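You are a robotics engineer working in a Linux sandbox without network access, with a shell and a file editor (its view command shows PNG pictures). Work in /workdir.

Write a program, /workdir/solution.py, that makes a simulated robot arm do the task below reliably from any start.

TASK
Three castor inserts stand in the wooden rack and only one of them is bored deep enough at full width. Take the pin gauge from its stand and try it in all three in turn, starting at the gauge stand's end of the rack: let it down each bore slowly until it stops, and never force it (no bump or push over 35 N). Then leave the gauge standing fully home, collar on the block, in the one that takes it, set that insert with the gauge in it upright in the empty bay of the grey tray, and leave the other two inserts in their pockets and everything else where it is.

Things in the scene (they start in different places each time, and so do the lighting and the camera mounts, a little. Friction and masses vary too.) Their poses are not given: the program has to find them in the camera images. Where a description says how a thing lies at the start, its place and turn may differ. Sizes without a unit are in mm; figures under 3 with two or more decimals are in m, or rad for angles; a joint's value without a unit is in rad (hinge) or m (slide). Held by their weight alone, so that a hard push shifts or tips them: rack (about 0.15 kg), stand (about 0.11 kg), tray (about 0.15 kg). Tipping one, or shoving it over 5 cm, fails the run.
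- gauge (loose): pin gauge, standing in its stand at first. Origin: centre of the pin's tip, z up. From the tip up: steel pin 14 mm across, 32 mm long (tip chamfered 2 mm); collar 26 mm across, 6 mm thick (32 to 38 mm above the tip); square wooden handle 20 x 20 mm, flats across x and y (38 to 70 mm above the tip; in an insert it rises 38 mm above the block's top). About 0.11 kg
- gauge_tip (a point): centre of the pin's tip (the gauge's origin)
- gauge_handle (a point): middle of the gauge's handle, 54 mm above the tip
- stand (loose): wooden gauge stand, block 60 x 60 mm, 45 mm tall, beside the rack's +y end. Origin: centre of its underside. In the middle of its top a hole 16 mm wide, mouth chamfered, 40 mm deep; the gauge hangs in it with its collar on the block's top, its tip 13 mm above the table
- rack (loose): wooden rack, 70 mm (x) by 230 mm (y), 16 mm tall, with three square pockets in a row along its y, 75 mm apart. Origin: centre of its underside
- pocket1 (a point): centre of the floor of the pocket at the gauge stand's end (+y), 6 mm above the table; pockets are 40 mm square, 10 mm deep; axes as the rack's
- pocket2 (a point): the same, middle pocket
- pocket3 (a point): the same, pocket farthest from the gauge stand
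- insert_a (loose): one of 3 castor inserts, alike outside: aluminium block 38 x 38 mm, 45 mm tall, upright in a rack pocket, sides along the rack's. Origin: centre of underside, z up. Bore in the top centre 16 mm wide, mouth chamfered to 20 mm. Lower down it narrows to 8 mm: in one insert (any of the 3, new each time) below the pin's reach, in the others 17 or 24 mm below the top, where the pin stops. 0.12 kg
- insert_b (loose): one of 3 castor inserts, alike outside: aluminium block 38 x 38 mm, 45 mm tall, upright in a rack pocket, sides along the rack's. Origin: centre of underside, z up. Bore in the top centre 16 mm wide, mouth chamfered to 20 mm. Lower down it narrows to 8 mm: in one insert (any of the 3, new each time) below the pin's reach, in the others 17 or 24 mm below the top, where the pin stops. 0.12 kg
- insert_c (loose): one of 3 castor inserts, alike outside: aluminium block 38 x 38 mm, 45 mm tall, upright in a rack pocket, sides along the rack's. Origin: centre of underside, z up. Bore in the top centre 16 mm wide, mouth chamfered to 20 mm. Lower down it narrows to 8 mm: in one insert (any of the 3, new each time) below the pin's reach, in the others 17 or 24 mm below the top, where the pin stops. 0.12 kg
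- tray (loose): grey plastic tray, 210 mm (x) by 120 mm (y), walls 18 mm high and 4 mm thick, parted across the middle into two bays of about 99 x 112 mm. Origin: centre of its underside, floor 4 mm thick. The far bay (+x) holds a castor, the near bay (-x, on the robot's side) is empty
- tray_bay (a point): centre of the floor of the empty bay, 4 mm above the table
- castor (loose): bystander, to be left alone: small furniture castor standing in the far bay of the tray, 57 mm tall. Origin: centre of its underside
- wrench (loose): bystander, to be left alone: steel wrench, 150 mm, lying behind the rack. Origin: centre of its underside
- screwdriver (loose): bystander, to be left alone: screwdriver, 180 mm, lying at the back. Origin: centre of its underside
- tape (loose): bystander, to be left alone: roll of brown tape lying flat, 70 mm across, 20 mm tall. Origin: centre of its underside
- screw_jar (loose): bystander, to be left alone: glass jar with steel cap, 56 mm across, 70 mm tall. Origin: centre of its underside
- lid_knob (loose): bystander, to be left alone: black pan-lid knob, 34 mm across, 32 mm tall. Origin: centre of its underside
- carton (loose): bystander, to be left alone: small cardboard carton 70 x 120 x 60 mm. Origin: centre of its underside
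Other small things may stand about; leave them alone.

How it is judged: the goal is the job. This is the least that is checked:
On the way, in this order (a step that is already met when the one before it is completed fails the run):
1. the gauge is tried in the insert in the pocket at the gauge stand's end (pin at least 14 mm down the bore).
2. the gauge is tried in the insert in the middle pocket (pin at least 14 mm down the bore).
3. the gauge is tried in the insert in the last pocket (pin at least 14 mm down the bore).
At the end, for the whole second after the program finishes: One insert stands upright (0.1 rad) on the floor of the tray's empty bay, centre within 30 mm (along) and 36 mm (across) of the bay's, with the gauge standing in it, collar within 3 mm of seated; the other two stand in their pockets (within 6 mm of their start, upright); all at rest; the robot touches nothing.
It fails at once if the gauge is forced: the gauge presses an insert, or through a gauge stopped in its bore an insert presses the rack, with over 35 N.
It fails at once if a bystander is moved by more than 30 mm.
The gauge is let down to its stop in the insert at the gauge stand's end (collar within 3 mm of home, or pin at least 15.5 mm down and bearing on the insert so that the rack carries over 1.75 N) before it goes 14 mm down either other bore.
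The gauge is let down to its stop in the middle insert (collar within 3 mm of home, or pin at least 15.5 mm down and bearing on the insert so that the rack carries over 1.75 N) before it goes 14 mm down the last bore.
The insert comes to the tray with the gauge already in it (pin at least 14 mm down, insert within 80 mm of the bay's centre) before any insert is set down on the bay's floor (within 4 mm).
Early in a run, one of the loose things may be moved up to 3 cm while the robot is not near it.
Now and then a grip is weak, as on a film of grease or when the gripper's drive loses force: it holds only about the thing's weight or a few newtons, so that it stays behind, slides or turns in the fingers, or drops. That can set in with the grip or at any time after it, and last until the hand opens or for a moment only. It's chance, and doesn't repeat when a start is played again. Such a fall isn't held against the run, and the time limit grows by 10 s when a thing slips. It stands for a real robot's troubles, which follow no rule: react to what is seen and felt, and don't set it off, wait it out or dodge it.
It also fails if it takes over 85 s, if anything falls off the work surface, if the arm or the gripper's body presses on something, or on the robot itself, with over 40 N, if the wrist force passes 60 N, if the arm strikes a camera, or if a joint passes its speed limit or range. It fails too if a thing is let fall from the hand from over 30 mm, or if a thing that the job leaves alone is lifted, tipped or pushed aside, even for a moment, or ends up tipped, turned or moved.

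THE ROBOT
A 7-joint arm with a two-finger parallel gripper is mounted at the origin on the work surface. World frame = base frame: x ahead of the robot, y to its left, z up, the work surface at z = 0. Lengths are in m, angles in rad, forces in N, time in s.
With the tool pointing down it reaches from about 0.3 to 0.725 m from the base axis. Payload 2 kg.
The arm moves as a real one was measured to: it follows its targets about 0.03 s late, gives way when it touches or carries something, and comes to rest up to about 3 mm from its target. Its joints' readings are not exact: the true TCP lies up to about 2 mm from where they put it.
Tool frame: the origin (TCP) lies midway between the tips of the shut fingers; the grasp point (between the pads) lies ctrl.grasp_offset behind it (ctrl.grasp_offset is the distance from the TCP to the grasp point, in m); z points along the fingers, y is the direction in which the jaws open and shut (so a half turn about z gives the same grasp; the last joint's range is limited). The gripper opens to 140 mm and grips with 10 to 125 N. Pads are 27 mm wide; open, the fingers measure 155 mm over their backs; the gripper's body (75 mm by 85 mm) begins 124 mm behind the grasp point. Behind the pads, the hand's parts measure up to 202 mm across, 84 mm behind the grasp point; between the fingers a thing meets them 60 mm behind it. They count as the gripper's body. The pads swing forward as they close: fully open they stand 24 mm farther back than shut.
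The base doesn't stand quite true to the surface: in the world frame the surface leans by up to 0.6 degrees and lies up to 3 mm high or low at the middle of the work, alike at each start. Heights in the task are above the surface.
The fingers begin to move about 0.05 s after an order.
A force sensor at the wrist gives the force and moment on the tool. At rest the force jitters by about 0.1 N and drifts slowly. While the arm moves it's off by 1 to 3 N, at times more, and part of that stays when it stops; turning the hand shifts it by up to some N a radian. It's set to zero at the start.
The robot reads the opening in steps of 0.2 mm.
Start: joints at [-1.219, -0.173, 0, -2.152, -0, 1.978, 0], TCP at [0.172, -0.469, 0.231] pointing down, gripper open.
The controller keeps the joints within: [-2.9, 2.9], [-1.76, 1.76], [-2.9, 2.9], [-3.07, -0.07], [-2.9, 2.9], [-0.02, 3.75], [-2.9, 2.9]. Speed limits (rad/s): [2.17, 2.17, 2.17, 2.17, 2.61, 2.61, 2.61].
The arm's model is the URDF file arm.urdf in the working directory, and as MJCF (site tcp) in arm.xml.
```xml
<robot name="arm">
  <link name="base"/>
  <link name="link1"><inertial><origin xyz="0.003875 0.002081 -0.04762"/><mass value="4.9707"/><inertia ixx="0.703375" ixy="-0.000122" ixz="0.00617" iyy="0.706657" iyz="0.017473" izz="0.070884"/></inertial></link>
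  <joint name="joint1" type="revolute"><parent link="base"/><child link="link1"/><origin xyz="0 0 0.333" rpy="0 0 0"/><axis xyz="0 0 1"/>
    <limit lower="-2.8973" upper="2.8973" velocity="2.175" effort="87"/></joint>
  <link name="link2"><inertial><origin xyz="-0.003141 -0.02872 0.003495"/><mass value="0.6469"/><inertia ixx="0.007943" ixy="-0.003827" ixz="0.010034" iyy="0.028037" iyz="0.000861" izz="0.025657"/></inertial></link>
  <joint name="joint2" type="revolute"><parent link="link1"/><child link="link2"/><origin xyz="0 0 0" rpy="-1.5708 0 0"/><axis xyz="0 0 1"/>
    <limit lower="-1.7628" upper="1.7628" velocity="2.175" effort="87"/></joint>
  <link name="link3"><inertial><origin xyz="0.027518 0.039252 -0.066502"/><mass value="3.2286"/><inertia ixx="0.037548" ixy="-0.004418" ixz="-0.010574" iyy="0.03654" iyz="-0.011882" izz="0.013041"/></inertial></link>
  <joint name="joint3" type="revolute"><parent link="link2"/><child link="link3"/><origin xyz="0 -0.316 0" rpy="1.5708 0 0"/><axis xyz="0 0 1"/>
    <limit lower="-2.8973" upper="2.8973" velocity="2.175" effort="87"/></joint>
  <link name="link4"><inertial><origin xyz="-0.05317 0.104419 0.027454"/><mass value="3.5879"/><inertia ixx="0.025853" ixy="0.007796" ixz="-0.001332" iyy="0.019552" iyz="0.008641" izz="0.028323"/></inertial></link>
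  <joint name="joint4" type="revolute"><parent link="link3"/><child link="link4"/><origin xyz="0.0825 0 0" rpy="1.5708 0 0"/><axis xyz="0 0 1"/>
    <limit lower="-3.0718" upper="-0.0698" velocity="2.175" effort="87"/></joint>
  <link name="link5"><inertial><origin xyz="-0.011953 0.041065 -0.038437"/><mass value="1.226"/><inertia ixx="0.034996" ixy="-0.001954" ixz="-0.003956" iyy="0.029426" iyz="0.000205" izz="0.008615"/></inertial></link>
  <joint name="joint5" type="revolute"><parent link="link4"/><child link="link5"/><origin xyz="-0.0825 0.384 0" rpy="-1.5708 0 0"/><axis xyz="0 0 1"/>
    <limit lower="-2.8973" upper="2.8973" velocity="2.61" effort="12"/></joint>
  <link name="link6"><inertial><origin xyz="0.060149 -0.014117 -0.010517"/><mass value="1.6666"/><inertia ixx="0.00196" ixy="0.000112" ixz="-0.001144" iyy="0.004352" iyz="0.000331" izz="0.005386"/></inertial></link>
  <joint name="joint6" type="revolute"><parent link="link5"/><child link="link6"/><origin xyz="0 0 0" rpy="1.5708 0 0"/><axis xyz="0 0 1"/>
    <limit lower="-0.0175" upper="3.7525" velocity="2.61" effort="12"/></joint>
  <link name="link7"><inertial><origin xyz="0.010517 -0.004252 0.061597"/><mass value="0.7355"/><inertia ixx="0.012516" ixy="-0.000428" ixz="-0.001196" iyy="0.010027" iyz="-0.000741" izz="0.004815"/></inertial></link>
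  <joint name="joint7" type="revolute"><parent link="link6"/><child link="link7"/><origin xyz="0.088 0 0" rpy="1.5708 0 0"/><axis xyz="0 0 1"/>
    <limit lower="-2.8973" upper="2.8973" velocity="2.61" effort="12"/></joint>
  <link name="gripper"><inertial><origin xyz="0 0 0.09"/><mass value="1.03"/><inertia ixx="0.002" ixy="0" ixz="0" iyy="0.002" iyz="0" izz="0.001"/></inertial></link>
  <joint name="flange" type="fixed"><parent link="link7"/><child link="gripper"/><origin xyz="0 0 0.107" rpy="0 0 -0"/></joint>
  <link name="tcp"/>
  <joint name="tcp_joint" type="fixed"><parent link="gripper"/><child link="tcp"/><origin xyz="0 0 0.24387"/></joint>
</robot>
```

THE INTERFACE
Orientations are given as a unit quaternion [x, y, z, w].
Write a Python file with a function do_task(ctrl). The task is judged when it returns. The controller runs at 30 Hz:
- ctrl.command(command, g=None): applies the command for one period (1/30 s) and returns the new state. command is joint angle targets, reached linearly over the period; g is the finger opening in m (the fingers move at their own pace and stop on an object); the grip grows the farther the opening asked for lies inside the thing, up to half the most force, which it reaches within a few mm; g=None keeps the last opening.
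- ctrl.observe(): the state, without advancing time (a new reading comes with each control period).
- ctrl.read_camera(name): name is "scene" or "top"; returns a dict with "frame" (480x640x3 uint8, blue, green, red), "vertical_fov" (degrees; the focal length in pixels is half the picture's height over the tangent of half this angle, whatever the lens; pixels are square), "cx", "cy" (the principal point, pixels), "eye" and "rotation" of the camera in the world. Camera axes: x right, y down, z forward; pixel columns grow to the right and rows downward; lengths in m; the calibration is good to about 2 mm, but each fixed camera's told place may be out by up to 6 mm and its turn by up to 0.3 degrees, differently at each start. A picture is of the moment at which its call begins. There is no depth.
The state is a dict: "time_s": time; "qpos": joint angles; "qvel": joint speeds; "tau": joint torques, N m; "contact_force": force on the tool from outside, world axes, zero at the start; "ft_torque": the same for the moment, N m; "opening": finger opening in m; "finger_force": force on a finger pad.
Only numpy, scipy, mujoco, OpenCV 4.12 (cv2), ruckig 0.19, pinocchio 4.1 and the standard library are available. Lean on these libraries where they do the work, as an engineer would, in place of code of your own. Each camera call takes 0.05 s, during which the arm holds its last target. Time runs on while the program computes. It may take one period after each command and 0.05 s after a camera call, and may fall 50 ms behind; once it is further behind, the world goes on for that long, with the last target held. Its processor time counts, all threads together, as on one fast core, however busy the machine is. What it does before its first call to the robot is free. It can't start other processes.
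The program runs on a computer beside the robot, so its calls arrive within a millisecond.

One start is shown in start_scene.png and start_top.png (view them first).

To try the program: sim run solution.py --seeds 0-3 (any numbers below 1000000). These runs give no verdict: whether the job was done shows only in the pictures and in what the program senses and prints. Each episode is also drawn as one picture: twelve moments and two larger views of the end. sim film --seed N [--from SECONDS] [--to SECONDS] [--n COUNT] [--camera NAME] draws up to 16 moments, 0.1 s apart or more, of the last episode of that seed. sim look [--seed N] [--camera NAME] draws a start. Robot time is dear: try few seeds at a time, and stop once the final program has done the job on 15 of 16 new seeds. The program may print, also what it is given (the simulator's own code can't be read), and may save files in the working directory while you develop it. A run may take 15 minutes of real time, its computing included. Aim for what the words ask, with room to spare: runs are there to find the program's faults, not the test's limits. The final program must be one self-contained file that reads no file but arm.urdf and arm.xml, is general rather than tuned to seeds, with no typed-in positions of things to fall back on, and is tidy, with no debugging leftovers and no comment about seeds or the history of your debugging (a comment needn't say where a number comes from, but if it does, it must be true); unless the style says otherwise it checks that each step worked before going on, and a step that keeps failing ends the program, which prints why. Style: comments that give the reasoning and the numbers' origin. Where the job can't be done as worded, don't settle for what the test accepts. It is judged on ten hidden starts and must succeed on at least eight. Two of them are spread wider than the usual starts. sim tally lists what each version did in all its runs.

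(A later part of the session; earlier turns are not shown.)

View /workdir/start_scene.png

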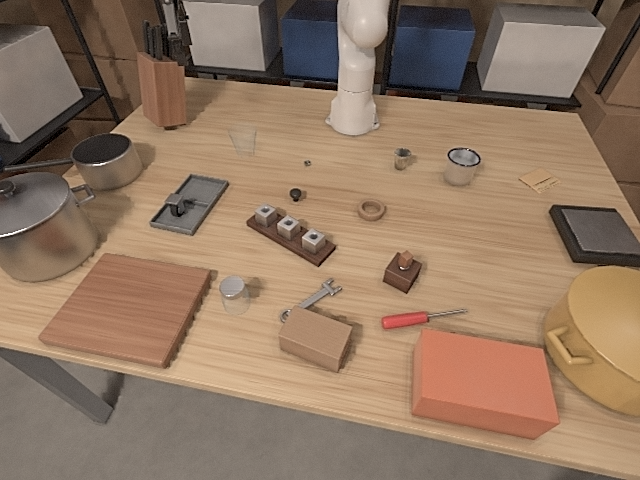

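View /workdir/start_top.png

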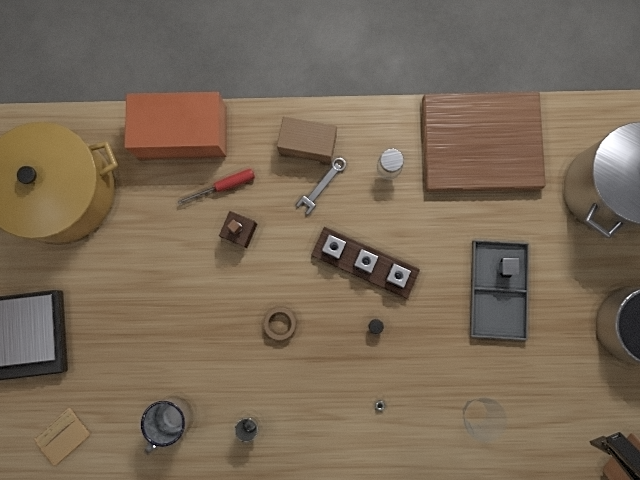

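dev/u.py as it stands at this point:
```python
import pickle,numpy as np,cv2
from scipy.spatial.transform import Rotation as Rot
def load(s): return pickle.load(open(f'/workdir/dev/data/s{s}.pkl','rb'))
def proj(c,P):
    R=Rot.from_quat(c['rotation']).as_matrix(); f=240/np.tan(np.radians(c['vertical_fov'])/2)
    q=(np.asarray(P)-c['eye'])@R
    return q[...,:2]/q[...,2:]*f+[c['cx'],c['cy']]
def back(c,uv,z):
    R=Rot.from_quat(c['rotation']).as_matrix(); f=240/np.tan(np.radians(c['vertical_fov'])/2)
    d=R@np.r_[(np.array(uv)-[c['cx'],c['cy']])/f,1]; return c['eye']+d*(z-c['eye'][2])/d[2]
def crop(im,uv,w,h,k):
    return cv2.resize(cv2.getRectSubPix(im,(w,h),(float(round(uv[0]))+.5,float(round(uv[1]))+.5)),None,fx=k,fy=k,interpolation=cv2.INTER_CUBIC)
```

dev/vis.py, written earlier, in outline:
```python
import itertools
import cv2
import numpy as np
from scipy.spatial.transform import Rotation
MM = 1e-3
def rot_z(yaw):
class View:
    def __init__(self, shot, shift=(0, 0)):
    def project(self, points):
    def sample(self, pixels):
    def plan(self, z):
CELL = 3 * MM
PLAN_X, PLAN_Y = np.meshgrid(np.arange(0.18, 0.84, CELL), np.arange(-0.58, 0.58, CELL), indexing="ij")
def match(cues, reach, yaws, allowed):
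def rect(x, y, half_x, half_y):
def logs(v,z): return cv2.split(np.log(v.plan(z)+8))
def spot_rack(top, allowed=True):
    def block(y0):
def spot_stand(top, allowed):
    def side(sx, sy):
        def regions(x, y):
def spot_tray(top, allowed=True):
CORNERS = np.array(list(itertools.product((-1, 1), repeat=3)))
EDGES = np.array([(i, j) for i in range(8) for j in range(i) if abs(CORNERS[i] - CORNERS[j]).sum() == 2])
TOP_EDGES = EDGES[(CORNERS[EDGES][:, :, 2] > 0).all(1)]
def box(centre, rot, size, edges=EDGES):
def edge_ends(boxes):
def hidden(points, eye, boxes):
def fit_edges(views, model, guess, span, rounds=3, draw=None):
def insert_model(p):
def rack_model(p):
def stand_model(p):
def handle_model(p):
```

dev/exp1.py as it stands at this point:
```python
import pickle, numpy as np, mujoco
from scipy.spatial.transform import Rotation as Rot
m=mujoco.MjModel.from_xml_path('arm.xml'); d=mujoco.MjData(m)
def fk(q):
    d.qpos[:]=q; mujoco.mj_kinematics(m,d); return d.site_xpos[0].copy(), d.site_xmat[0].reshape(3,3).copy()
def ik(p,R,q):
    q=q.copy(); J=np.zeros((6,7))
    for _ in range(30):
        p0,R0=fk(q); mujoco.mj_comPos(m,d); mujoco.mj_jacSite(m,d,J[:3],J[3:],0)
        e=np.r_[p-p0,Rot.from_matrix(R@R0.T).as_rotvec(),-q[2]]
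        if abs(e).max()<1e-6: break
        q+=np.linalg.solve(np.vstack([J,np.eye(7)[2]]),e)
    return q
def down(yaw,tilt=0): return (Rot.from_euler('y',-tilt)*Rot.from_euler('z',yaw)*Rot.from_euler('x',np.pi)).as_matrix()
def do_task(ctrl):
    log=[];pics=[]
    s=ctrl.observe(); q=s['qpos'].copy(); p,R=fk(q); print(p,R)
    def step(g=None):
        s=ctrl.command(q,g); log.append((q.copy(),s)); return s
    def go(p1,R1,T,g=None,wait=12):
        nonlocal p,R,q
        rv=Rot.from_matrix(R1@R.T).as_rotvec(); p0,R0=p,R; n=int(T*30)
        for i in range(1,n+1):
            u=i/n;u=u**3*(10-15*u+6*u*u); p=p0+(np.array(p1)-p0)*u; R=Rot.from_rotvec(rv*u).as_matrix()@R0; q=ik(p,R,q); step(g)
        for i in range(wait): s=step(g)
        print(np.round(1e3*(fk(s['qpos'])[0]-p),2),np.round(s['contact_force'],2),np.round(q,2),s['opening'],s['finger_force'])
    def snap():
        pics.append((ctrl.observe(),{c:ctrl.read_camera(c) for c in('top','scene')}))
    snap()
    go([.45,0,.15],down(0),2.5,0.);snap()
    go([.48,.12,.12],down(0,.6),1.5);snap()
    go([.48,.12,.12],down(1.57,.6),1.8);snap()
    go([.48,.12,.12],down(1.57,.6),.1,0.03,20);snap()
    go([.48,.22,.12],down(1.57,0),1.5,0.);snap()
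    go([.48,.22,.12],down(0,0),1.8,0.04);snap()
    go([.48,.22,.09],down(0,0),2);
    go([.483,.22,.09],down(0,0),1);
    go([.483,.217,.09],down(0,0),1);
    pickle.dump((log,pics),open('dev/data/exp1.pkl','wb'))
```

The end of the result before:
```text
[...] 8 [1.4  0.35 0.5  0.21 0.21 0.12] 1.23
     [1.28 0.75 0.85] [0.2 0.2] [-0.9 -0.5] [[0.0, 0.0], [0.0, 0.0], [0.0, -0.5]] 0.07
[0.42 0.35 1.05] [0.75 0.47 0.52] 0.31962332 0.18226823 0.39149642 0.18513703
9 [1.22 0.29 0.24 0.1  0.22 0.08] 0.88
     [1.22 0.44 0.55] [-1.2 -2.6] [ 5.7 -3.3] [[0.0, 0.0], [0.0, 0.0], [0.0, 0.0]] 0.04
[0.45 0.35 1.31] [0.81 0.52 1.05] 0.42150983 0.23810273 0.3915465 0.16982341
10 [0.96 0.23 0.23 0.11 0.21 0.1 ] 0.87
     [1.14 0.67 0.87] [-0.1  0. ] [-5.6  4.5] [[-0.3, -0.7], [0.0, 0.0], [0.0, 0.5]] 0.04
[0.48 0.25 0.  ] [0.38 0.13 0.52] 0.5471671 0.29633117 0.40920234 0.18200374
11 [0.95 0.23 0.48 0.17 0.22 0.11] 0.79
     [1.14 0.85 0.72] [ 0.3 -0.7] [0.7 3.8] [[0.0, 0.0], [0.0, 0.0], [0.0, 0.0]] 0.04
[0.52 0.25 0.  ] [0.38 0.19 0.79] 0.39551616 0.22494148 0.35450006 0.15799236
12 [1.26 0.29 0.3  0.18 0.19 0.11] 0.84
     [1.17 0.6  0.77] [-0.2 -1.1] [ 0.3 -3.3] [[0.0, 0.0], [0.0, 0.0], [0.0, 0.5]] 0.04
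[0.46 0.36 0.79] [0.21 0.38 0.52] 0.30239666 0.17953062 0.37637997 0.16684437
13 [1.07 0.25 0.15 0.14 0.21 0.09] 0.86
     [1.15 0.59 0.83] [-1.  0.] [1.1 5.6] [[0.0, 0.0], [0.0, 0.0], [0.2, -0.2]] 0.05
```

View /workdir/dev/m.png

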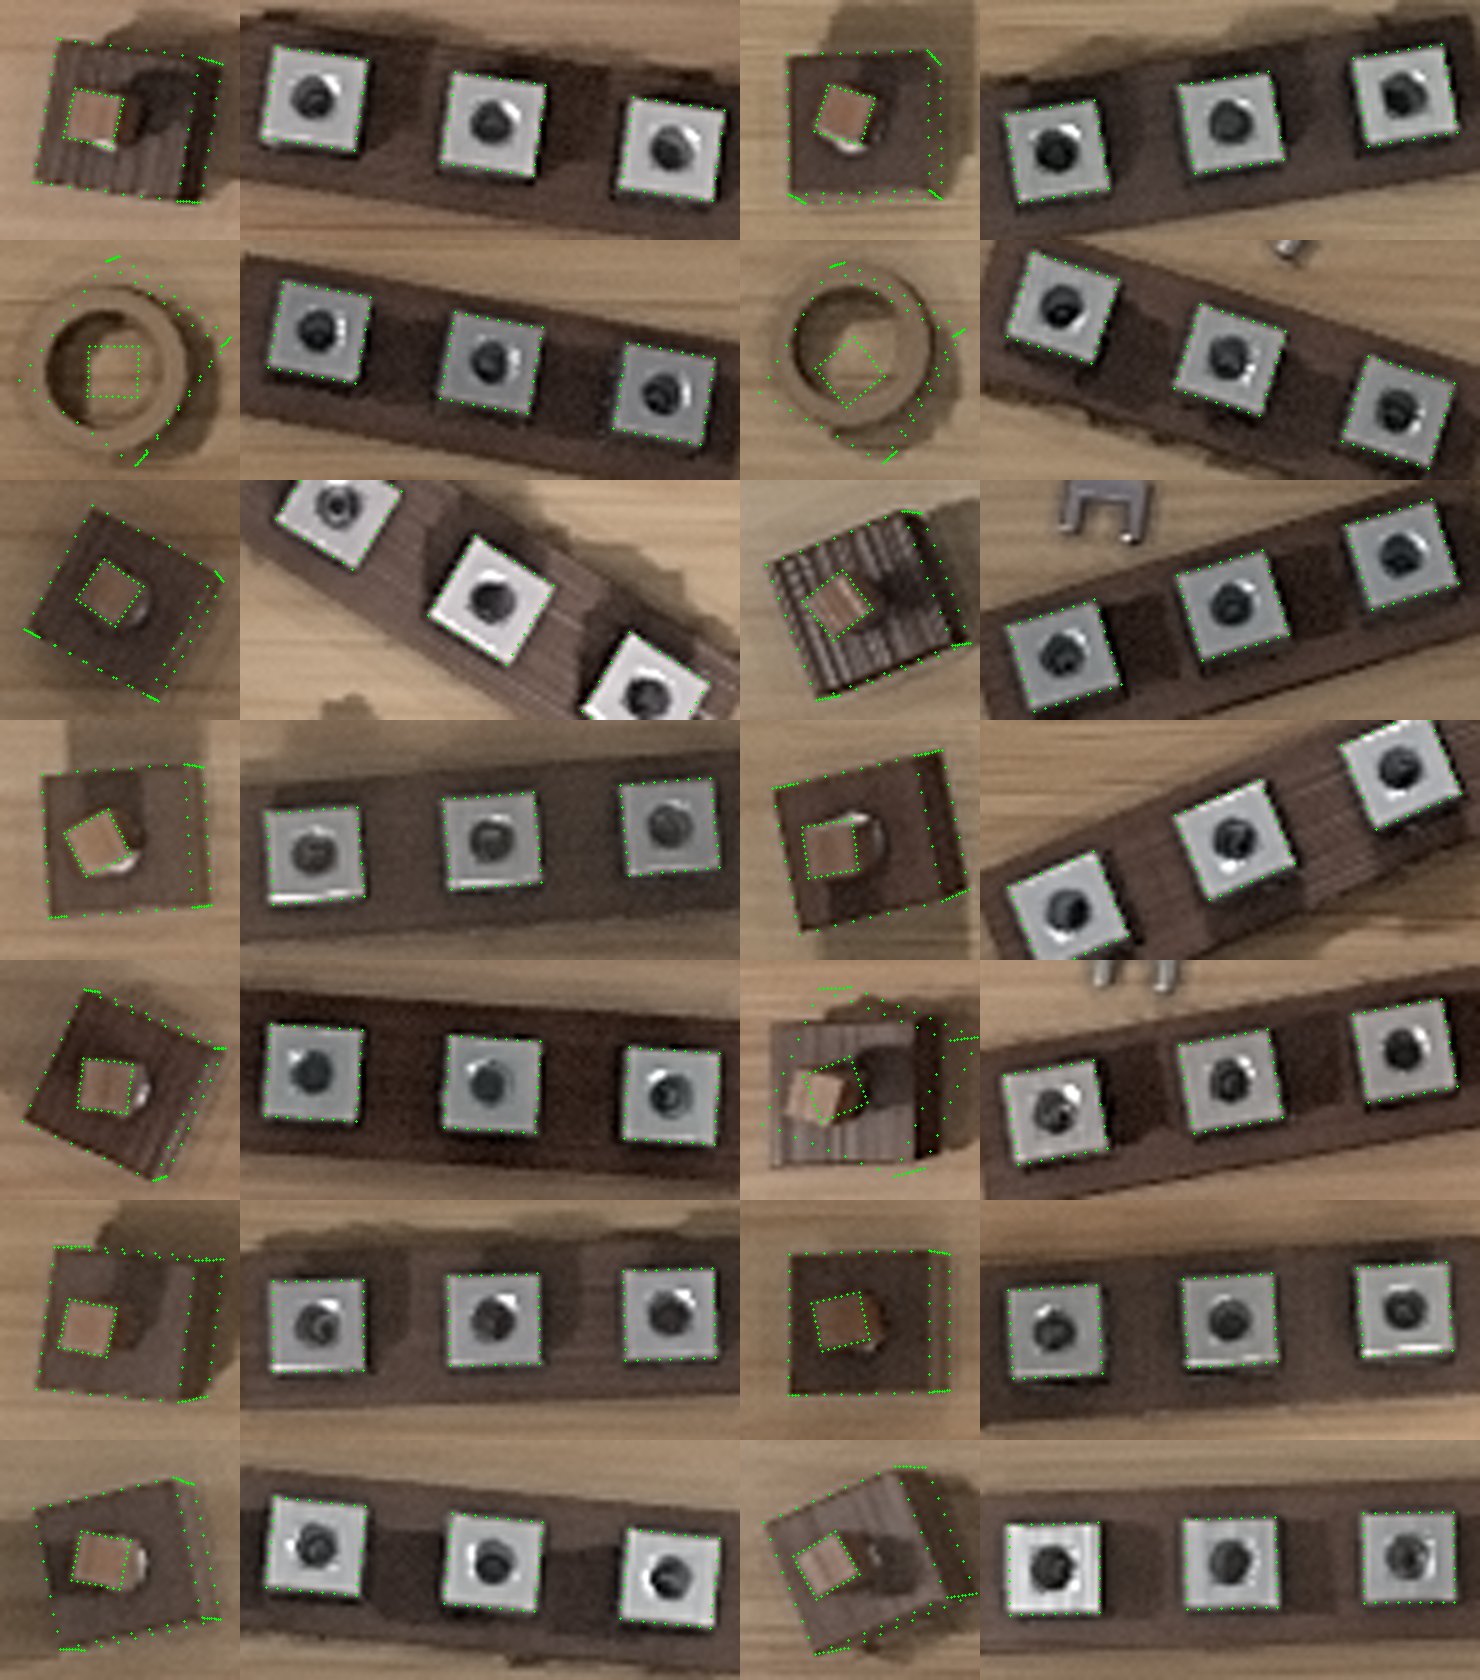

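```bash
cd /workdir/dev; cat > t2.py <<'E'
from u import *; from vis import *; import time
def sweep(views,model,xy,span):
    return max((fit_edges(views,model,[*xy,y],[span,span,.27],3) for y in (-.52,0,.52)),key=lambda x:x[1])
ims=[]
for s in range(14):
    d=load(s); v=View(d['top'][0]); w=View(d['scene'][0])
    a=spot_rack(v); r,q=fit_edges([v],rack_model,a[0],[.005,.005,.08],4)
    t=time.process_time()
    r2,q2=fit_edges([w],lambda p:rack_model(np.r_[p,r[2]]),r[:2],[.016,.012],5)
    sh=w.project(np.r_[r2,.051])-w.project(np.r_[r[:2],.051]); w.centre+=sh
    # candidates
    def dark(view,z):
        g=np.log(view.plan(z)[...,1]+8); return cv2.blur(g,(45,45))-cv2.blur(g,(15,15))
    sc=np.minimum(dark(v,.03),dark(w,.025))
    loc=(np.dstack([PLAN_X,PLAN_Y])-r[:2])@rot_z(r[2])[:2,:2]
    sc[rect(loc[...,0],loc[...,1],60,140)|(PLAN_Y<r[1])|(np.hypot(PLAN_X,PLAN_Y)>.8)|(np.hypot(PLAN_X,PLAN_Y)<.3)]=-1
    c=[]
    for k in range(4):
        i=np.unravel_index(sc.argmax(),sc.shape); xy=np.array([PLAN_X[i],PLAN_Y[i]]); val=sc[i]
        sc[np.hypot(PLAN_X-xy[0],PLAN_Y-xy[1])<.06]=-1
        p,q=sweep([v,w],stand_model,xy,.012); h,hq=sweep([v],handle_model,p[:2],.0015)
        c.append((q+.5*hq,q,hq,val,p,h,xy))
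    print(s,np.round(sh,1),round(q2,2),[np.round(x[1:4],2).tolist() for x in c],round(time.process_time()-t,2))
    _,_,_,_,p,h,xy=max(c,key=lambda x:x[0]); print('    ',np.round(1e3*(p[:2]-xy)),np.round(1e3*(h-p)[:2],1),np.round(1e3*(fit_edges([v],stand_model,p,[.002,.002,.05])[0]-p)[:2],1))
    m=stand_model(p)+handle_model(h)
    ims.append(np.hstack([draw(v,m,48,56,4),draw(w,m,48,56,4),draw(w,rack_model(r),90,56,4)]))
cv2.imwrite('m.png',np.vstack([np.hstack(ims[i:i+2]) for i in range(0,14,2)]))
E
python t2.py
```

View /workdir/dev/m.png

```text
0 [ 0. -4.] 0.62 [[0.4, 0.35, 0.72], [0.53, 0.65, 0.62], [0.34, 0.71, 0.46], [0.33, 0.28, 0.36]] 0.54
     [-4. 12.] [2.1 0.4] [1.2 1.8]
1 [0.5 2.7] 0.55 [[0.69, 0.47, 0.56], [0.35, 0.4, 0.47], [0.35, 0.29, 0.36], [0.3, 0.3, 0.36]] 0.41
     [-7.  5.] [-2.3  2.3] [ 0.3 -3.1]
2 [ 3.3 -0.6] 0.82 [[0.39, 0.19, 0.75], [0.61, 0.62, 0.6], [0.28, 0.49, 0.52], [0.29, 0.25, 0.34]] 0.23
     [11. 14.] [1.9 2.3] [0.3 2.6]
3 [2.1 0.3] 0.76 [[0.36, 0.19, 0.73], [0.28, 0.2, 0.57], [0.47, 0.56, 0.53], [0.43, 0.42, 0.33]] 0.24
     [1. 6.] [ 0.1 -1. ] [1.9 0.2]
4 [-1.9 -2.8] 0.89 [[0.35, 0.32, 0.43], [0.64, 0.77, 0.34], [0.34, 0.26, 0.31], [0.35, 0.28, 0.3]] 0.31
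     [-10.  16.] [ 0.4 -0.8] [ 0.5 -0.5]
5 [-1.4 -0.4] 0.77 [[0.43, 0.25, 0.74], [0.84, 0.72, 0.67], [0.32, 0.16, 0.63], [0.32, 0.43, 0.39]] 0.51
     [-6. 19.] [0.6 2.1] [0.  1.5]
6 [-0.2  1.3] 0.95 [[0.35, 0.42, 0.55], [0.39, 0.44, 0.41], [0.3, 0.18, 0.36], [0.35, 0.29, 0.33]] 0.5
     [16.  8.] [1.8 0.7] [ 0.9 -1.5]
7 [ 3.2 -1.6] 0.65 [[0.32, 0.43, 0.41], [0.24, 0.16, 0.38], [0.48, 0.55, 0.37], [0.31, 0.35, 0.27]] 0.53
     [12.  8.] [-1.3 -1.6] [-0.4  0.2]
8 [0.8 2. ] 0.66 [[0.5, 0.53, 0.45], [0.33, 0.34, 0.34], [0.26, 0.29, 0.34], [0.25, 0.14, 0.27]] 0.37
     [-14.  -7.] [-2.3  2.2] [0. 0.]
9 [0.7 1.9] 0.72 [[0.48, 0.49, 0.79], [0.49, 0.31, 0.76], [0.33, 0.48, 0.58], [0.27, 0.35, 0.38]] 0.43
     [-3.  8.] [-2.3  1.4] [-0.4 -1. ]
10 [1.8 0.5] 0.68 [[0.39, 0.43, 0.6], [0.39, 0.39, 0.49], [0.35, 0.58, 0.39], [0.32, 0.32, 0.35]] 0.49
     [ -8. -18.] [1.8 0.9] [0.5 0. ]
11 [-1.5  1.3] 0.97 [[0.82, 0.72, 0.62], [0.34, 0.17, 0.52], [0.27, 0.34, 0.37], [0.29, 0.12, 0.29]] 0.27
     [-6.  3.] [ 1.  -0.2] [0.5 0.5]
12 [-1.8  1.2] 0.63 [[0.34, 0.44, 0.39], [0.68, 0.77, 0.33], [0.28, 0.26, 0.3], [0.39, 0.45, 0.27]] 0.54
     [-4. -9.] [ 0.8 -0.8] [0.5 0. ]
13 [-1.8  1.5] 0.68 [[0.38, 0.45, 0.51], [0.46, 0.45, 0.47], [0.27, 0.36, 0.34], [0.3, 0.32, 0.29]] 0.53
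     [-16.  10.] [ 2.3 -1.4] [ 3.1 -0.7]
```

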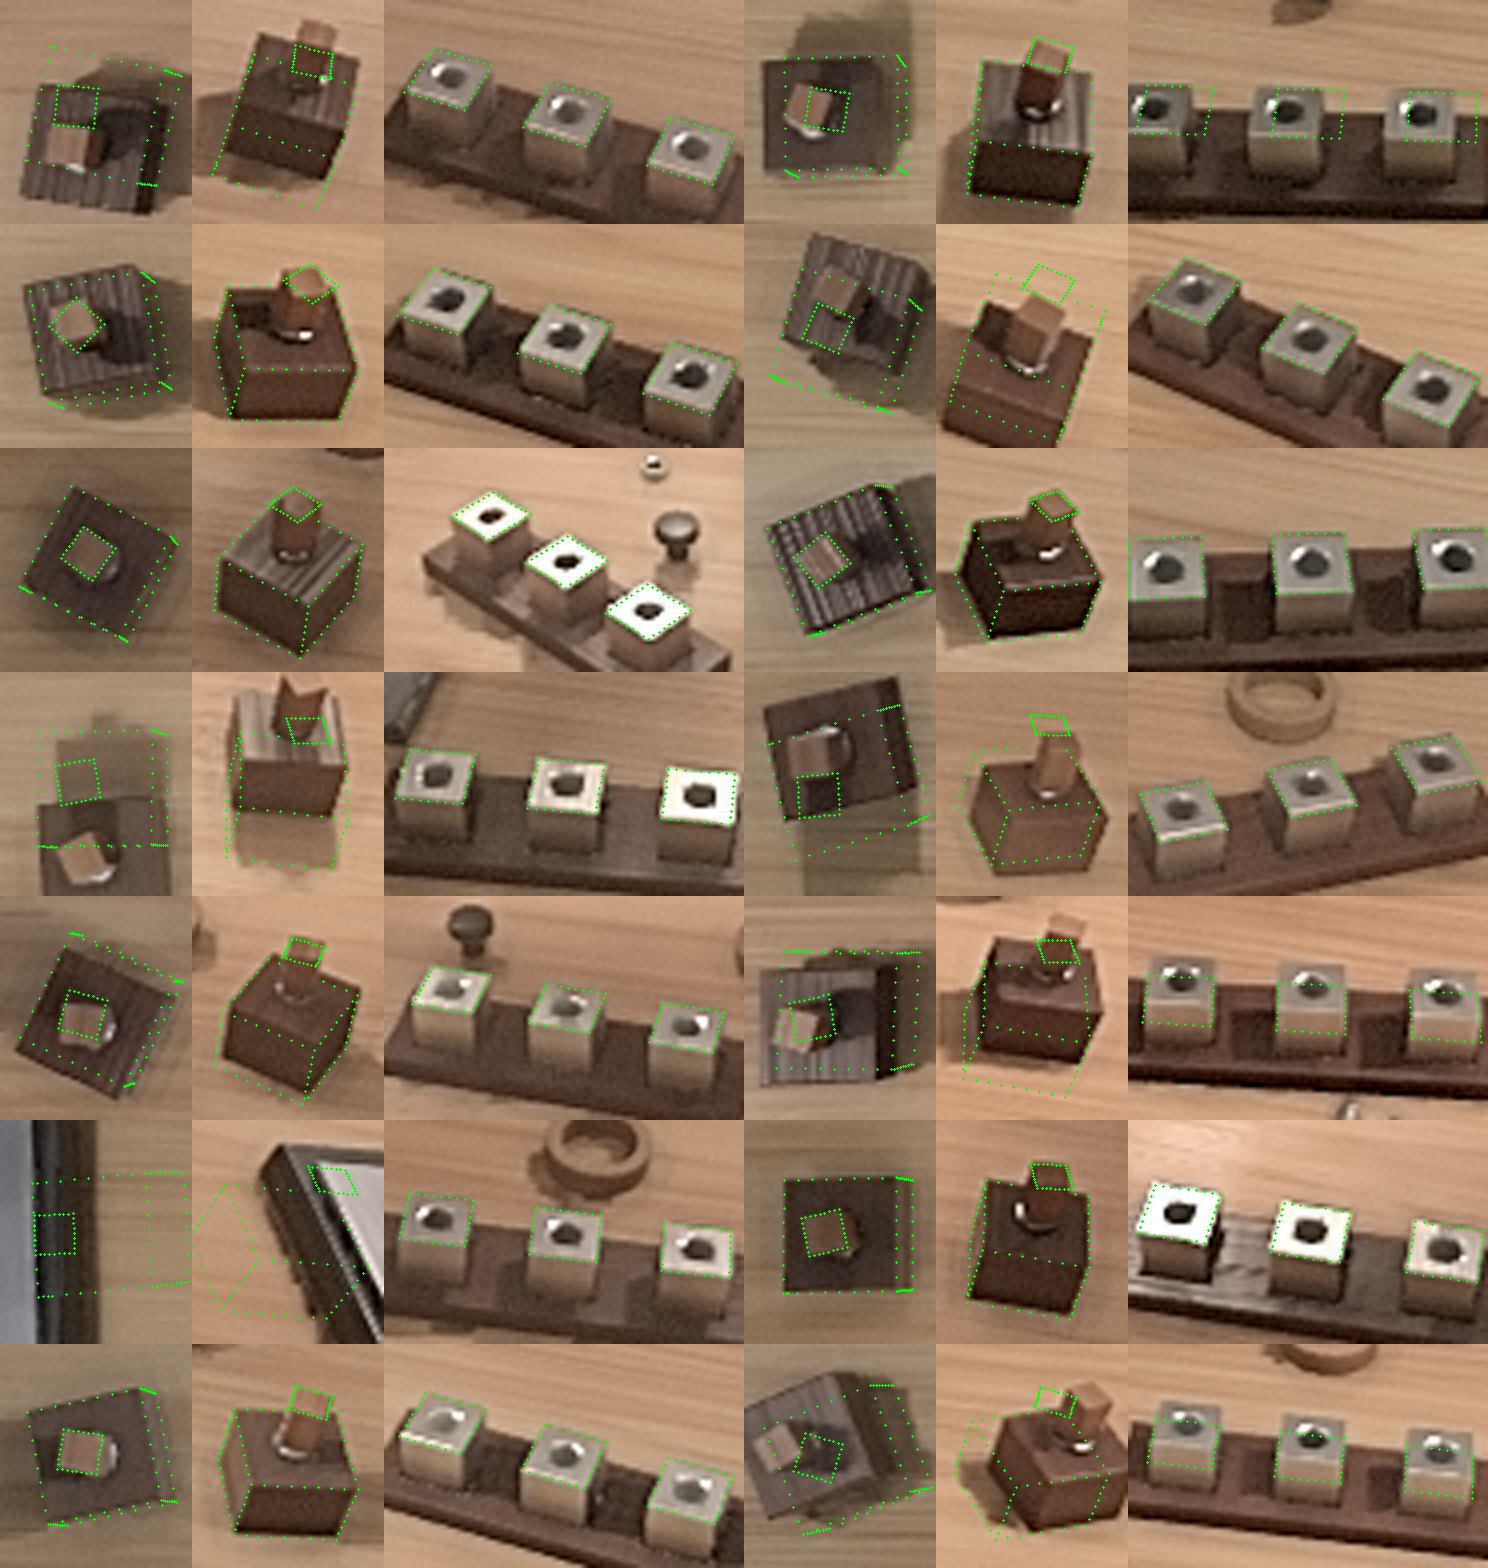

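```bash
cd /workdir/dev; cat > t3.py <<'E'
from u import *; from vis import *; import time
C=.0015
def plan(view,z,centre,half,yaw=0.):
    n=int(half/C); r=rot_z(yaw)
    corners=np.array([[-n,-n],[n,-n],[n,n],[-n,n]],float)
    px=view.project(np.c_[corners*C@r[:2,:2].T+centre,[z]*4])
    H=cv2.getPerspectiveTransform(np.float32(corners+n),np.float32(px))
    return cv2.warpPerspective(view.log,H,(2*n+1,2*n+1),flags=cv2.INTER_LINEAR|cv2.WARP_INVERSE_MAP,borderMode=cv2.BORDER_REPLICATE)
def square_map(view,z,side,centre,half,step):
    n=int(half/C); h=round(side/2/C); maps=[]; yaws=np.radians(np.arange(-45,45,step))
    for yaw in yaws:
        p=plan(view,z,centre,half,yaw); sides=[]
        for ax,k in ((0,(2*h-1,1)),(1,(1,2*h-1))):
            b=cv2.blur(p,k); d=np.roll(b,1,ax)-np.roll(b,-1,ax)
            e=cv2.transform(d*d,np.ones((1,3)))**.25
            sides+=[np.roll(e,h,ax),np.roll(e,-h,ax)]
        s=np.sqrt(np.sqrt(sides[0]*sides[1]*sides[2]*sides[3]))
        maps.append(cv2.warpAffine(s,cv2.getRotationMatrix2D((n,n),-np.degrees(yaw),1),s.shape))
    maps=np.array(maps); return maps.max(0),yaws[maps.argmax(0)]
if __name__=='__main__':
  ims=[]
  for s in range(14):
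    d=load(s); v=View(d['top'][0]); w=View(d['scene'][0]); v.log=np.log(v.image+20)
    t=time.process_time(); c0=np.array([.52,.22]); half=.3; n=int(half/C)
    A,ya=square_map(v,.045,.06,c0,half,6); B,yb=square_map(v,.083,.02,c0,half,15)
    sc=A*cv2.dilate(B,np.ones((3,3))); Y,X=np.mgrid[-n:n+1,-n:n+1]*C; X=X+c0[0];Y=Y+c0[1]
    tt=time.process_time()-t
    r=spot_rack(v)[0];loc=(np.dstack([X,Y])-r[:2])@rot_z(r[2])[:2,:2]
    sc[rect(loc[...,0],loc[...,1],60,140)]=0
    c=[]
    for k in range(3):
        i=np.unravel_index(sc.argmax(),sc.shape); xy=np.array([X[i],Y[i]]); val=sc[i]
        sc[np.hypot(X-xy[0],Y-xy[1])<.01]=-1
        p,q=fit_edges([v],stand_model,[*xy,ya[i]],[.002,.002,.1]); h,hq=max((fit_edges([v],handle_model,[*p[:2],y],[.0015,.0015,.27]) for y in (-.52,0,.52)),key=lambda x:x[1])
        c.append((val,q,hq,p,h))
    print(s,[np.round(x[:3],2).tolist() for x in c],round(tt,2),np.round(1e3*(c[0][4]-c[0][3])[:2],1))
    p,h=c[0][3:]; ims.append(draw(v,stand_model(p)+handle_model(h),48,48,4))
  cv2.imwrite('m.png',np.vstack([np.hstack(ims[i:i+7]) for i in range(0,14,7)]))
E
python t3.py
```

View /workdir/dev/m.png

```text
0 [[0.61, 0.83, 0.89], [0.29, 0.52, 0.64], [0.28, 0.37, 0.54]] 0.84 [-0.8  0.2]
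1 [[0.45, 0.61, 0.9], [0.27, 0.33, 0.75], [0.25, 0.43, 0.52]] 0.82 [-1.2  0.5]
2 [[0.43, 0.55, 0.85], [0.26, 0.5, 0.58], [0.25, 0.53, 0.44]] 0.56 [-0.3  0.5]
3 [[0.37, 0.65, 0.71], [0.25, 0.55, 0.44], [0.24, 0.32, 0.54]] 0.57 [0.  0.8]
4 [[0.39, 0.62, 0.77], [0.23, 0.39, 0.46], [0.22, 0.51, 0.46]] 0.54 [-0.1  0.1]
5 [[0.51, 0.93, 0.72], [0.3, 0.62, 0.55], [0.29, 0.6, 0.59]] 0.7 [0.7 0.8]
6 [[0.33, 0.67, 0.82], [0.23, 0.47, 0.39], [0.23, 0.35, 0.59]] 0.56 [-1.4 -0.1]
7 [[0.64, 0.93, 0.79], [0.41, 0.69, 0.67], [0.25, 0.47, 0.63]] 0.55 [ 0.4 -0.5]
8 [[0.57, 0.75, 0.85], [0.26, 0.3, 0.41], [0.25, 0.53, 0.56]] 0.64 [0.  0.1]
9 [[0.49, 0.77, 0.91], [0.33, 0.49, 0.58], [0.31, 0.59, 0.66]] 0.61 [-0.4  0. ]
10 [[0.49, 0.67, 0.88], [0.26, 0.43, 0.5], [0.24, 0.43, 0.44]] 0.56 [-0.4  0. ]
11 [[0.53, 0.85, 0.72], [0.28, 0.58, 0.54], [0.26, 0.43, 0.49]] 0.61 [ 0.4 -0.7]
12 [[0.4, 0.6, 0.77], [0.28, 0.47, 0.69], [0.23, 0.51, 0.44]] 0.47 [ 0.1 -0.9]
13 [[0.42, 0.59, 0.83], [0.29, 0.4, 0.61], [0.23, 0.42, 0.49]] 0.44 [-1.1  0. ]
```

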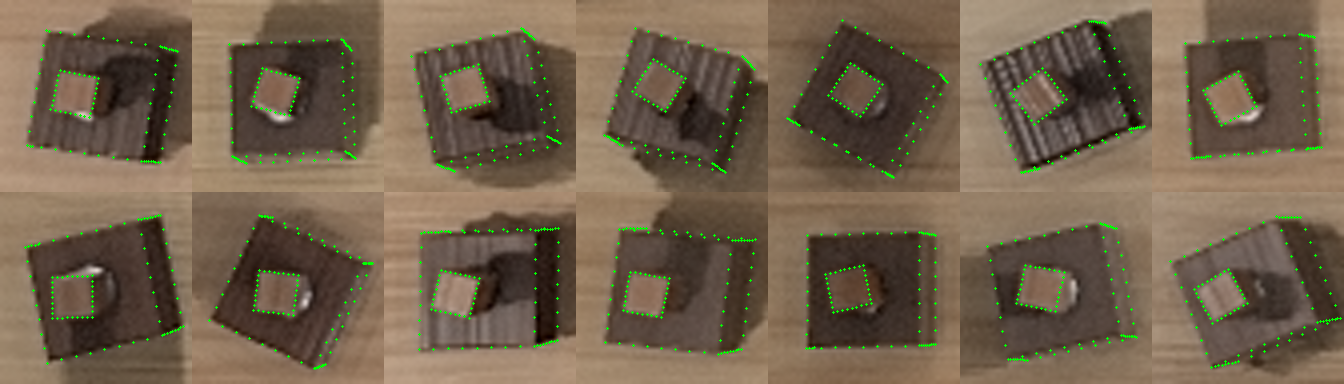

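```bash
cd /workdir; cat > dev/p_vision.py <<'E'
import itertools
from collections import deque

import cv2
import mujoco
import numpy as np
from ruckig import InputParameter, OutputParameter, Result, Ruckig, Synchronization
from scipy.spatial.transform import Rotation

cv2.setNumThreads(1)  # all threads' time is charged, so more of them only add overhead

MM = 1e-3
DT = 1 / 30

# Sizes from the task text. Heights are above the work surface.
PITCH = 75 * MM
INSERT_WIDTH = 38 * MM
INSERT_HEIGHT = 45 * MM
POCKET_FLOOR = 6 * MM
INSERT_TOP = POCKET_FLOOR + INSERT_HEIGHT
STAND_TOP = 45 * MM
BAY_FLOOR = 4 * MM
BAY_OFFSET = -51.5 * MM  # tray's centre to the empty bay's: half a 99 mm bay and half the divider
PIN_LENGTH = 32 * MM
GAUGE_LENGTH = 70 * MM
HANDLE_WIDTH = 20 * MM
HANDLE_RISE = GAUGE_LENGTH - PIN_LENGTH  # top of the handle above a block it is home in


class Failure(Exception):
    """A step could not be done; the text says why."""


def rot_z(yaw):
    return Rotation.from_euler("z", yaw).as_matrix()


def wrap(angle, period):
    return (angle + period / 2) % period - period / 2


def along(pose, x, y):
    """World position of the point (x, y) of a thing whose pose is (x, y, yaw)."""
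    return pose[:2] + rot_z(pose[2])[:2, :2] @ [x, y]


# ------------------------------------------------------------------------------------ vision

class View:
    """One picture with its pinhole model; `shift` (pixels) corrects the told calibration."""

    def __init__(self, shot, shift=(0, 0)):
        # In the logarithm an edge is as strong in shadow as in light; the 20 keeps the
        # noise of black areas down.
        self.log = np.log(shot["frame"].astype(np.float32) + 20)
        self.eye = np.array(shot["eye"])
        self.rot = Rotation.from_quat(shot["rotation"]).as_matrix()
        self.focal = len(self.log) / 2 / np.tan(np.radians(shot["vertical_fov"]) / 2)
        self.centre = np.array([shot["cx"], shot["cy"]]) + shift

    def project(self, points):
        local = (points - self.eye) @ self.rot
        return self.focal * local[..., :2] / local[..., 2:] + self.centre

    def sample(self, pixels):
        return cv2.remap(self.log, pixels.astype(np.float32), None, cv2.INTER_LINEAR,
                         borderMode=cv2.BORDER_REPLICATE)


class Window:
    """A square of the work surface, cut into cells, in which a thing is searched for."""

    def __init__(self, centre, half, cell):
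        self.centre, self.cell, self.n = np.array(centre), cell, int(half / cell)
        rows, columns = np.mgrid[-self.n:self.n + 1, -self.n:self.n + 1]
        self.xy = np.dstack([columns, rows]) * cell + self.centre

    def plan(self, view, z, yaw=0.0):
        """The picture redrawn as a plan of the plane at height z, columns running along yaw."""
        corners = self.n * np.float32([[-1, -1], [1, -1], [1, 1], [-1, 1]])
        world = [[*along(np.r_[self.centre, yaw], *c * self.cell), z] for c in corners]
        warp = cv2.getPerspectiveTransform(np.float32(view.project(np.array(world))), corners + self.n)
        return cv2.warpPerspective(view.log, warp, self.xy.shape[:2], borderMode=cv2.BORDER_REPLICATE)

    def mean(self, image, size_x, size_y):
        """Mean over a rectangle around each cell."""
        return cv2.blur(image, [2 * int(s / 2 / self.cell) + 1 for s in (size_x, size_y)])

    def sweep(self, view, z, degrees, scorer):
        """Best score in each cell over the given turns, and the turn that gave it."""
        maps = []
        for angle in degrees:
            score = scorer(self, self.plan(view, z, np.radians(angle)))
            back = cv2.getRotationMatrix2D((self.n, self.n), -angle, 1)
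            maps.append(cv2.warpAffine(score, back, score.shape))
        return np.max(maps, 0), np.radians(degrees)[np.argmax(maps, 0)]

    def peaks(self, score, yaw):
        """Poses (x, y, yaw) with their scores, best first and at least 15 mm apart."""
        score = score.copy()
        while True:
            cell = np.unravel_index(score.argmax(), score.shape)
            yield np.r_[self.xy[cell], yaw[cell]], score[cell]
            score[np.linalg.norm(self.xy - self.xy[cell], axis=2) < 15 * MM] = -np.inf


def square_score(side):
    """Scorer for a square outline: a geometric mean, so that all four sides must show."""
    def scorer(window, plan):
        half, product = round(side / 2 / window.cell), 1
        for axis, size in enumerate([(2 * half - 1, 1), (1, 2 * half - 1)]):
            line = cv2.blur(plan, size)
            step = np.roll(line, 1, axis) - np.roll(line, -1, axis)
            edge = cv2.transform(step * step, np.ones((1, 3))) ** 0.25
            product = product * np.roll(edge, half, axis) * np.roll(edge, -half, axis)
        return product ** 0.25
    return scorer


def rack_score(window, plan):
    """Three blocks in a row, each brighter and greyer than the dark wood around it."""
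    metal = 2 * plan[..., 0] - plan[..., 2]
    block = window.mean(metal, INSERT_WIDTH, INSERT_WIDTH) - window.mean(metal, 66 * MM, 66 * MM)
    pitch = round(PITCH / window.cell)
    return np.minimum(block, np.minimum(np.roll(block, pitch, 0), np.roll(block, -pitch, 0)))


def tray_score(window, plan):
    """A grey rectangle on wood. Blue minus red is about 0 on grey and -0.35 on the table."""
    grey = np.clip((plan[..., 0] - plan[..., 2] + 0.3) / 0.2, 0, 1)
    inner, outer = window.mean(grey, 0.21, 0.12), window.mean(grey, 0.24, 0.15)
    share = 0.21 * 0.12 / (0.24 * 0.15)
    return inner - (outer - share * inner) / (1 - share)


CORNERS = np.array(list(itertools.product((-1, 1), repeat=3)))
ALL_EDGES = np.array([(i, j) for i in range(8) for j in range(i)
                      if np.sum(CORNERS[i] != CORNERS[j]) == 1])
TOP_EDGES = ALL_EDGES[(CORNERS[ALL_EDGES][..., 2] > 0).all(1)]


def block(pose, top, width, height, edges=TOP_EDGES):
    """An upright square block as a box: (centre, rotation, half sizes, edges to look for)."""
    return np.r_[pose[:2], top - height / 2], rot_z(pose[2]), np.array([width, width, height]) / 2, edges


def pockets(rack):
    """Poses of the three pockets, the one at the stand's (+y) end first."""
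    return [np.r_[along(rack, 0, y), rack[2]] for y in (PITCH, 0, -PITCH)]


def rack_model(pose):
    return [block(pocket, INSERT_TOP, INSERT_WIDTH, INSERT_HEIGHT) for pocket in pockets(pose)]


def stand_model(pose):
    return [block(pose, STAND_TOP, 60 * MM, STAND_TOP, ALL_EDGES)]


def edge_ends(boxes):
    return np.concatenate([(centre + CORNERS * half @ rot.T)[edges] for centre, rot, half, edges in boxes])


def hidden(points, eye, boxes):
    """Which points have one of the boxes between them and the eye (slab test)."""
    blocked = np.zeros(points.shape[:-1], bool)
    for centre, rot, half, _ in boxes:
        start, ray = (points - centre) @ rot, (eye - points) @ rot + 1e-12
        hits = np.stack([(side * (half - 0.2 * MM) - start) / ray for side in (-1, 1)])
        blocked |= np.maximum(hits.min(0).max(-1), 0) < hits.max(0).min(-1)
    return blocked


def fit_edges(views, model, guess, span, steps=9, rounds=3):
    """Refine the parameters of model(parameters) -> boxes within guess +- span.

    The colour profile across each visible edge is averaged along the edge, which gives
    sub-pixel positions; a shrinking grid of parameters is then scored on those profiles.
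    Returns the parameters and the mean edge strength there."""
    pose, span = np.array(guess, float), np.array(span, float)
    grid = np.array(list(itertools.product(np.linspace(-1, 1, steps), repeat=len(pose))))
    stations = np.linspace(0.1, 0.9, 12)[:, None]
    across = np.arange(-16, 16.01, 0.25)
    for _ in range(rounds):
        boxes = model(pose)
        ends = edge_ends(boxes)
        nudged = [edge_ends(model(pose + nudge)) for nudge in np.diag(span)]
        score, total = np.zeros(len(grid)), 1e-9
        for view in views:
            visible = ~hidden(ends[:, :1] + stations * (ends[:, 1:] - ends[:, :1]), view.eye, boxes)
            pixels = view.project(ends)
            moves = np.stack([view.project(other) - pixels for other in nudged], -1)
            for (a, b), seen, move in zip(pixels, visible, moves):
                length = np.linalg.norm(b - a)
                if length * seen.mean() < 3 or seen.sum() < 2:
                    continue
                normal = np.array([a[1] - b[1], b[0] - a[0]]) / length
                for part in np.array_split(stations[seen], 2):  # two halves tell the edge's turn
                    strip = view.sample((a + part * (b - a))[:, None] + across[:, None] * normal)
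                    profile = np.log(np.exp(strip).mean(0))
                    strength = np.linalg.norm(profile[6:] - profile[:-6], axis=1) ** 0.5
                    offset = grid @ (normal @ (move[0] + part.mean() * (move[1] - move[0])))
                    score += length * len(part) * np.interp(offset, across[3:-3], strength)
                    total += length * len(part)
        pose += grid[score.argmax()] * span
        span /= 2.5
    return pose, score.max() / total


def fit_handle(views, xy, top):
    """Pose of an upright gauge's handle near xy, whatever its turn."""
    def model(pose):
        return [block(pose, top, HANDLE_WIDTH, 32 * MM)]
    fits = [fit_edges(views, model, [*xy, yaw], [1.5 * MM, 1.5 * MM, np.pi / 12])
            for yaw in (-np.pi / 6, 0, np.pi / 6)]
    return max(fits, key=lambda fit: fit[1])


def find_rack(top, centre, half):
    window = Window(centre, half, 3 * MM)
    guess, score = next(window.peaks(*window.sweep(top, INSERT_TOP, range(-75, 76, 5), rack_score)))
    pose, strength = fit_edges([top], rack_model, guess, [4 * MM, 4 * MM, 0.07], rounds=4)
    print('rack', pose, score, strength)
    return pose if score > 0.3 and strength > 0.7 else None


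def find_tray(top, centre, half):
    window = Window(centre, half, 3 * MM)
    pose, score = next(window.peaks(*window.sweep(top, 12 * MM, range(-60, 61, 4), tray_score)))
    print('tray', pose, score)
    return pose if score > 0.6 else None


def find_stand(top, centre, half, rack):
    """Poses of the stand and of the handle in it: two square tops, one right above the other."""
    window = Window(centre, half, 2 * MM)
    block_map, yaw = window.sweep(top, STAND_TOP, range(-45, 45, 6), square_score(60 * MM))
    handle_map, _ = window.sweep(top, STAND_TOP + HANDLE_RISE, range(-45, 45, 15), square_score(HANDLE_WIDTH))
    score = block_map * cv2.dilate(handle_map, np.ones((3, 3)))
    score[(abs((window.xy - rack[:2]) @ rot_z(rack[2])[:2, :2]) < [0.055, 0.135]).all(2)] = 0
    fits = []
    for guess, _ in itertools.islice(window.peaks(score, yaw), 3):
        stand, block_strength = fit_edges([top], stand_model, guess, [2 * MM, 2 * MM, 0.1])
        handle, handle_strength = fit_handle([top], stand[:2], STAND_TOP + HANDLE_RISE)
        fits.append((block_strength * handle_strength, stand, handle))
    strength, stand, handle = max(fits, key=lambda fit: fit[0])
    print('stand', stand, handle, [round(f[0],2) for f in fits])
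    return (stand, handle) if strength > 0.33 else None


def fingertip_shift(view, tcp, rot):
    """Pixel shift that lays the shut fingertips, as the joints place them, on their picture."""
    # Shut, the last 28 mm of the pads form a black bar, 27 mm wide and 15 mm thick.
    half = np.array([13.5, 7.5, 14]) * MM
    outline = cv2.convexHull(np.float32(view.project(tcp + (CORNERS * half - [0, 0, half[2]]) @ rot.T)))[:, 0]
    tip, root = view.project(np.array([tcp, tcp - rot[:, 2] * 2 * half[2]]))
    forward = (tip - root) / np.linalg.norm(tip - root)
    points, normals = [], []
    for a, b in zip(outline, np.roll(outline, -1, 0)):
        length = np.linalg.norm(b - a)
        normal = np.array([b[1] - a[1], a[0] - b[0]]) / length
        if normal @ forward > -0.4:  # the bar has no outline where it joins the hand
            for t in np.arange(0.25, length, 0.5) / length:
                points.append(a + t * (b - a))
                normals.append(normal)
    points, normals = np.array(points), np.array(normals)
    shift = np.zeros(2)
    for step, count in ((0.75, 14), (0.15, 6)):  # +-10 pixels is over 20 mm
        shifts = shift + step * np.array(list(itertools.product(range(-count, count + 1), repeat=2)))
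        outer, inner = (np.exp(view.sample(points + shifts[:, None] + side * normals)).mean(2) for side in (0.8, -0.8))
        score = ((outer - inner) / np.median(outer + inner, axis=1, keepdims=True)).mean(1)
        shift = shifts[score.argmax()]
    return shift, score.max()
E
cd dev; cat > t4.py <<'E'
from u import load; from p_vision import *; import time, pickle
np.set_printoptions(precision=4,suppress=True)
for s in range(14):
    d=load(s); v=View(d['top'][0]); t=time.process_time()
    r=find_rack(v,(.52,0),.36); find_stand(v,along(r,0,.12)*[0,1]+[.52,.12],.3,r); find_tray(v,(.5,-.25),.36); print(time.process_time()-t)
import os; os.chdir('..'); from exp1 import fk
log,pics=pickle.load(open('dev/data/exp1.pkl','rb'))
for i in (1,2,3,5):
  s,d=pics[i]
  for c in d: print(i,c,fingertip_shift(View(d[c]),*fk(s['qpos'])))
E
python t4.py
```

```text
rack [ 0.596 -0.032 -0.15 ] 0.71872735 1.291870307520336
stand [ 0.5255  0.2677 -0.1571] [ 0.5246  0.268  -0.2225] [np.float64(0.75), np.float64(0.24), np.float64(0.34)]
tray [ 0.53  -0.265  0.   ] 0.91936475
1.6070149660000004
rack [ 0.5822 -0.0755  0.1395] 0.55167985 1.2959025023491852
stand [0.5925 0.1664 0.0024] [ 0.5915  0.1666 -0.2854] [np.float64(0.55), np.float64(0.27), np.float64(0.24)]
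tray [ 0.53   -0.418   0.0698] 0.89260674
1.0433492000000002
rack [ 0.665  -0.0804 -0.164 ] 0.6401355 1.1603713658421988
stand [0.5972 0.2358 0.2718] [0.5969 0.2363 0.3272] [np.float64(0.47), np.float64(0.26), np.float64(0.29)]
tray [ 0.536 -0.43   0.   ] 0.8913169
1.0754889910000003
rack [ 0.6512 -0.0443 -0.2821] 0.59042704 1.189411226264592
stand [ 0.6492  0.2168 -0.2618] [ 0.6484  0.2176 -0.5236] [np.float64(0.47), np.float64(0.25), np.float64(0.25)]
tray [ 0.524  -0.358   0.1396] 0.87117857
0.9203590370000008
rack [ 0.431  -0.115  -0.5411] 0.58342797 1.290187475314413
stand [ 0.5668  0.119  -0.4752] [ 0.5668  0.1191 -0.576 ] [np.float64(0.47), np.float64(0.19), np.float64(0.19)]
tray [ 0.458  -0.352  -0.0698] 0.9028217
1.688264214000001
rack [0.6845 0.0498 0.2793] 0.635195 1.2256666670987026
stand [0.4585 0.2472 0.3665] [ 0.4591  0.2479 -0.8901] [np.float64(0.68), np.float64(0.34), np.float64(0.23)]
tray [ 0.464 -0.277  0.   ] 0.8359034
1.0223609079999996
rack [ 0.6042 -0.0516  0.0901] 0.5590917 1.1287185269402762
stand [0.499  0.226  0.0874] [0.4977 0.226  0.5   ] [np.float64(0.55), np.float64(0.17), np.float64(0.19)]
tray [ 0.44   -0.226  -0.0698] 0.87832105
0.9894008879999987
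rack [0.5344 0.1356 0.4293] 0.6805214 1.2768478637989926
stand [0.3495 0.3087 0.2618] [0.3508 0.3089 0.2094] [np.float64(0.75), np.float64(0.29), np.float64(0.17)]
tray [ 0.458  -0.181  -0.0698] 0.9314697
1.109458644
rack [ 0.5026 -0.0536 -0.042 ] 0.8014922 1.3315810860750166
stand [ 0.4699  0.1664 -0.4125] [ 0.4703  0.1664 -0.1309] [np.float64(0.65), np.float64(0.16), np.float64(0.27)]
tray [ 0.56   -0.34    0.1396] 0.89222753
0.8429516799999988
rack [0.5654 0.075  0.1465] 0.67286927 1.2521708976286772
stand [ 0.4218  0.3498 -0.0026] [ 0.4215  0.35   -0.2487] [np.float64(0.7), np.float64(0.27), np.float64(0.25)]
tray [ 0.584  -0.325  -0.0698] 0.9097866
0.9893282330000002
rack [0.545  0.0824 0.0593] 0.52222437 1.1625284908792746
stand [ 0.4474  0.3517 -0.0774] [ 0.447   0.3517 -0.1571] [np.float64(0.59), np.float64(0.22), np.float64(0.12)]
tray [ 0.437 -0.418  0.   ] 0.923637
0.9986637939999987
rack [0.6046 0.006  0.0593] 0.5802894 1.1580748189713868
stand [0.4775 0.2518 0.0274] [0.4779 0.2512 0.2094] [np.float64(0.61), np.float64(0.18), np.float64(0.14)]
tray [ 0.467  -0.325  -0.1396] 0.91138273
1.010089347000001
rack [ 0.5938 -0.0084 -0.085 ] 0.65778375 1.2018739217997376
stand [0.519  0.2507 0.2071] [ 0.5191  0.2494 -0.1833] [np.float64(0.47), np.float64(0.16), np.float64(0.2)]
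tray [ 0.485 -0.238  0.   ] 0.86457735
0.8597754670000022
rack [0.5414 0.1076 0.0245] 0.62139034 1.1618921259492503
stand [0.4633 0.3648 0.3925] [0.4622 0.3648 0.5236] [np.float64(0.49), np.float64(0.25), np.float64(0.26)]
tray [ 0.515  -0.409   0.1396] 0.8955803
0.9341841909999999
1 top (array([3.6 , 6.75]), np.float32(0.109945945))
1 scene (array([ 0.15, -3.9 ]), np.float32(0.24715814))
2 top (array([-1.65, -1.2 ]), np.float32(0.32946178))
2 scene (array([ 0.9 , -3.75]), np.float32(0.3316881))
3 top (array([-1.95, -1.8 ]), np.float32(0.33771396))
3 scene (array([ 0.9 , -4.05]), np.float32(0.38805065))
5 top (array([-10.5 ,   9.75]), np.float32(0.103184976))
5 scene (array([ 0.6, -3.6]), np.float32(0.3827378))
```

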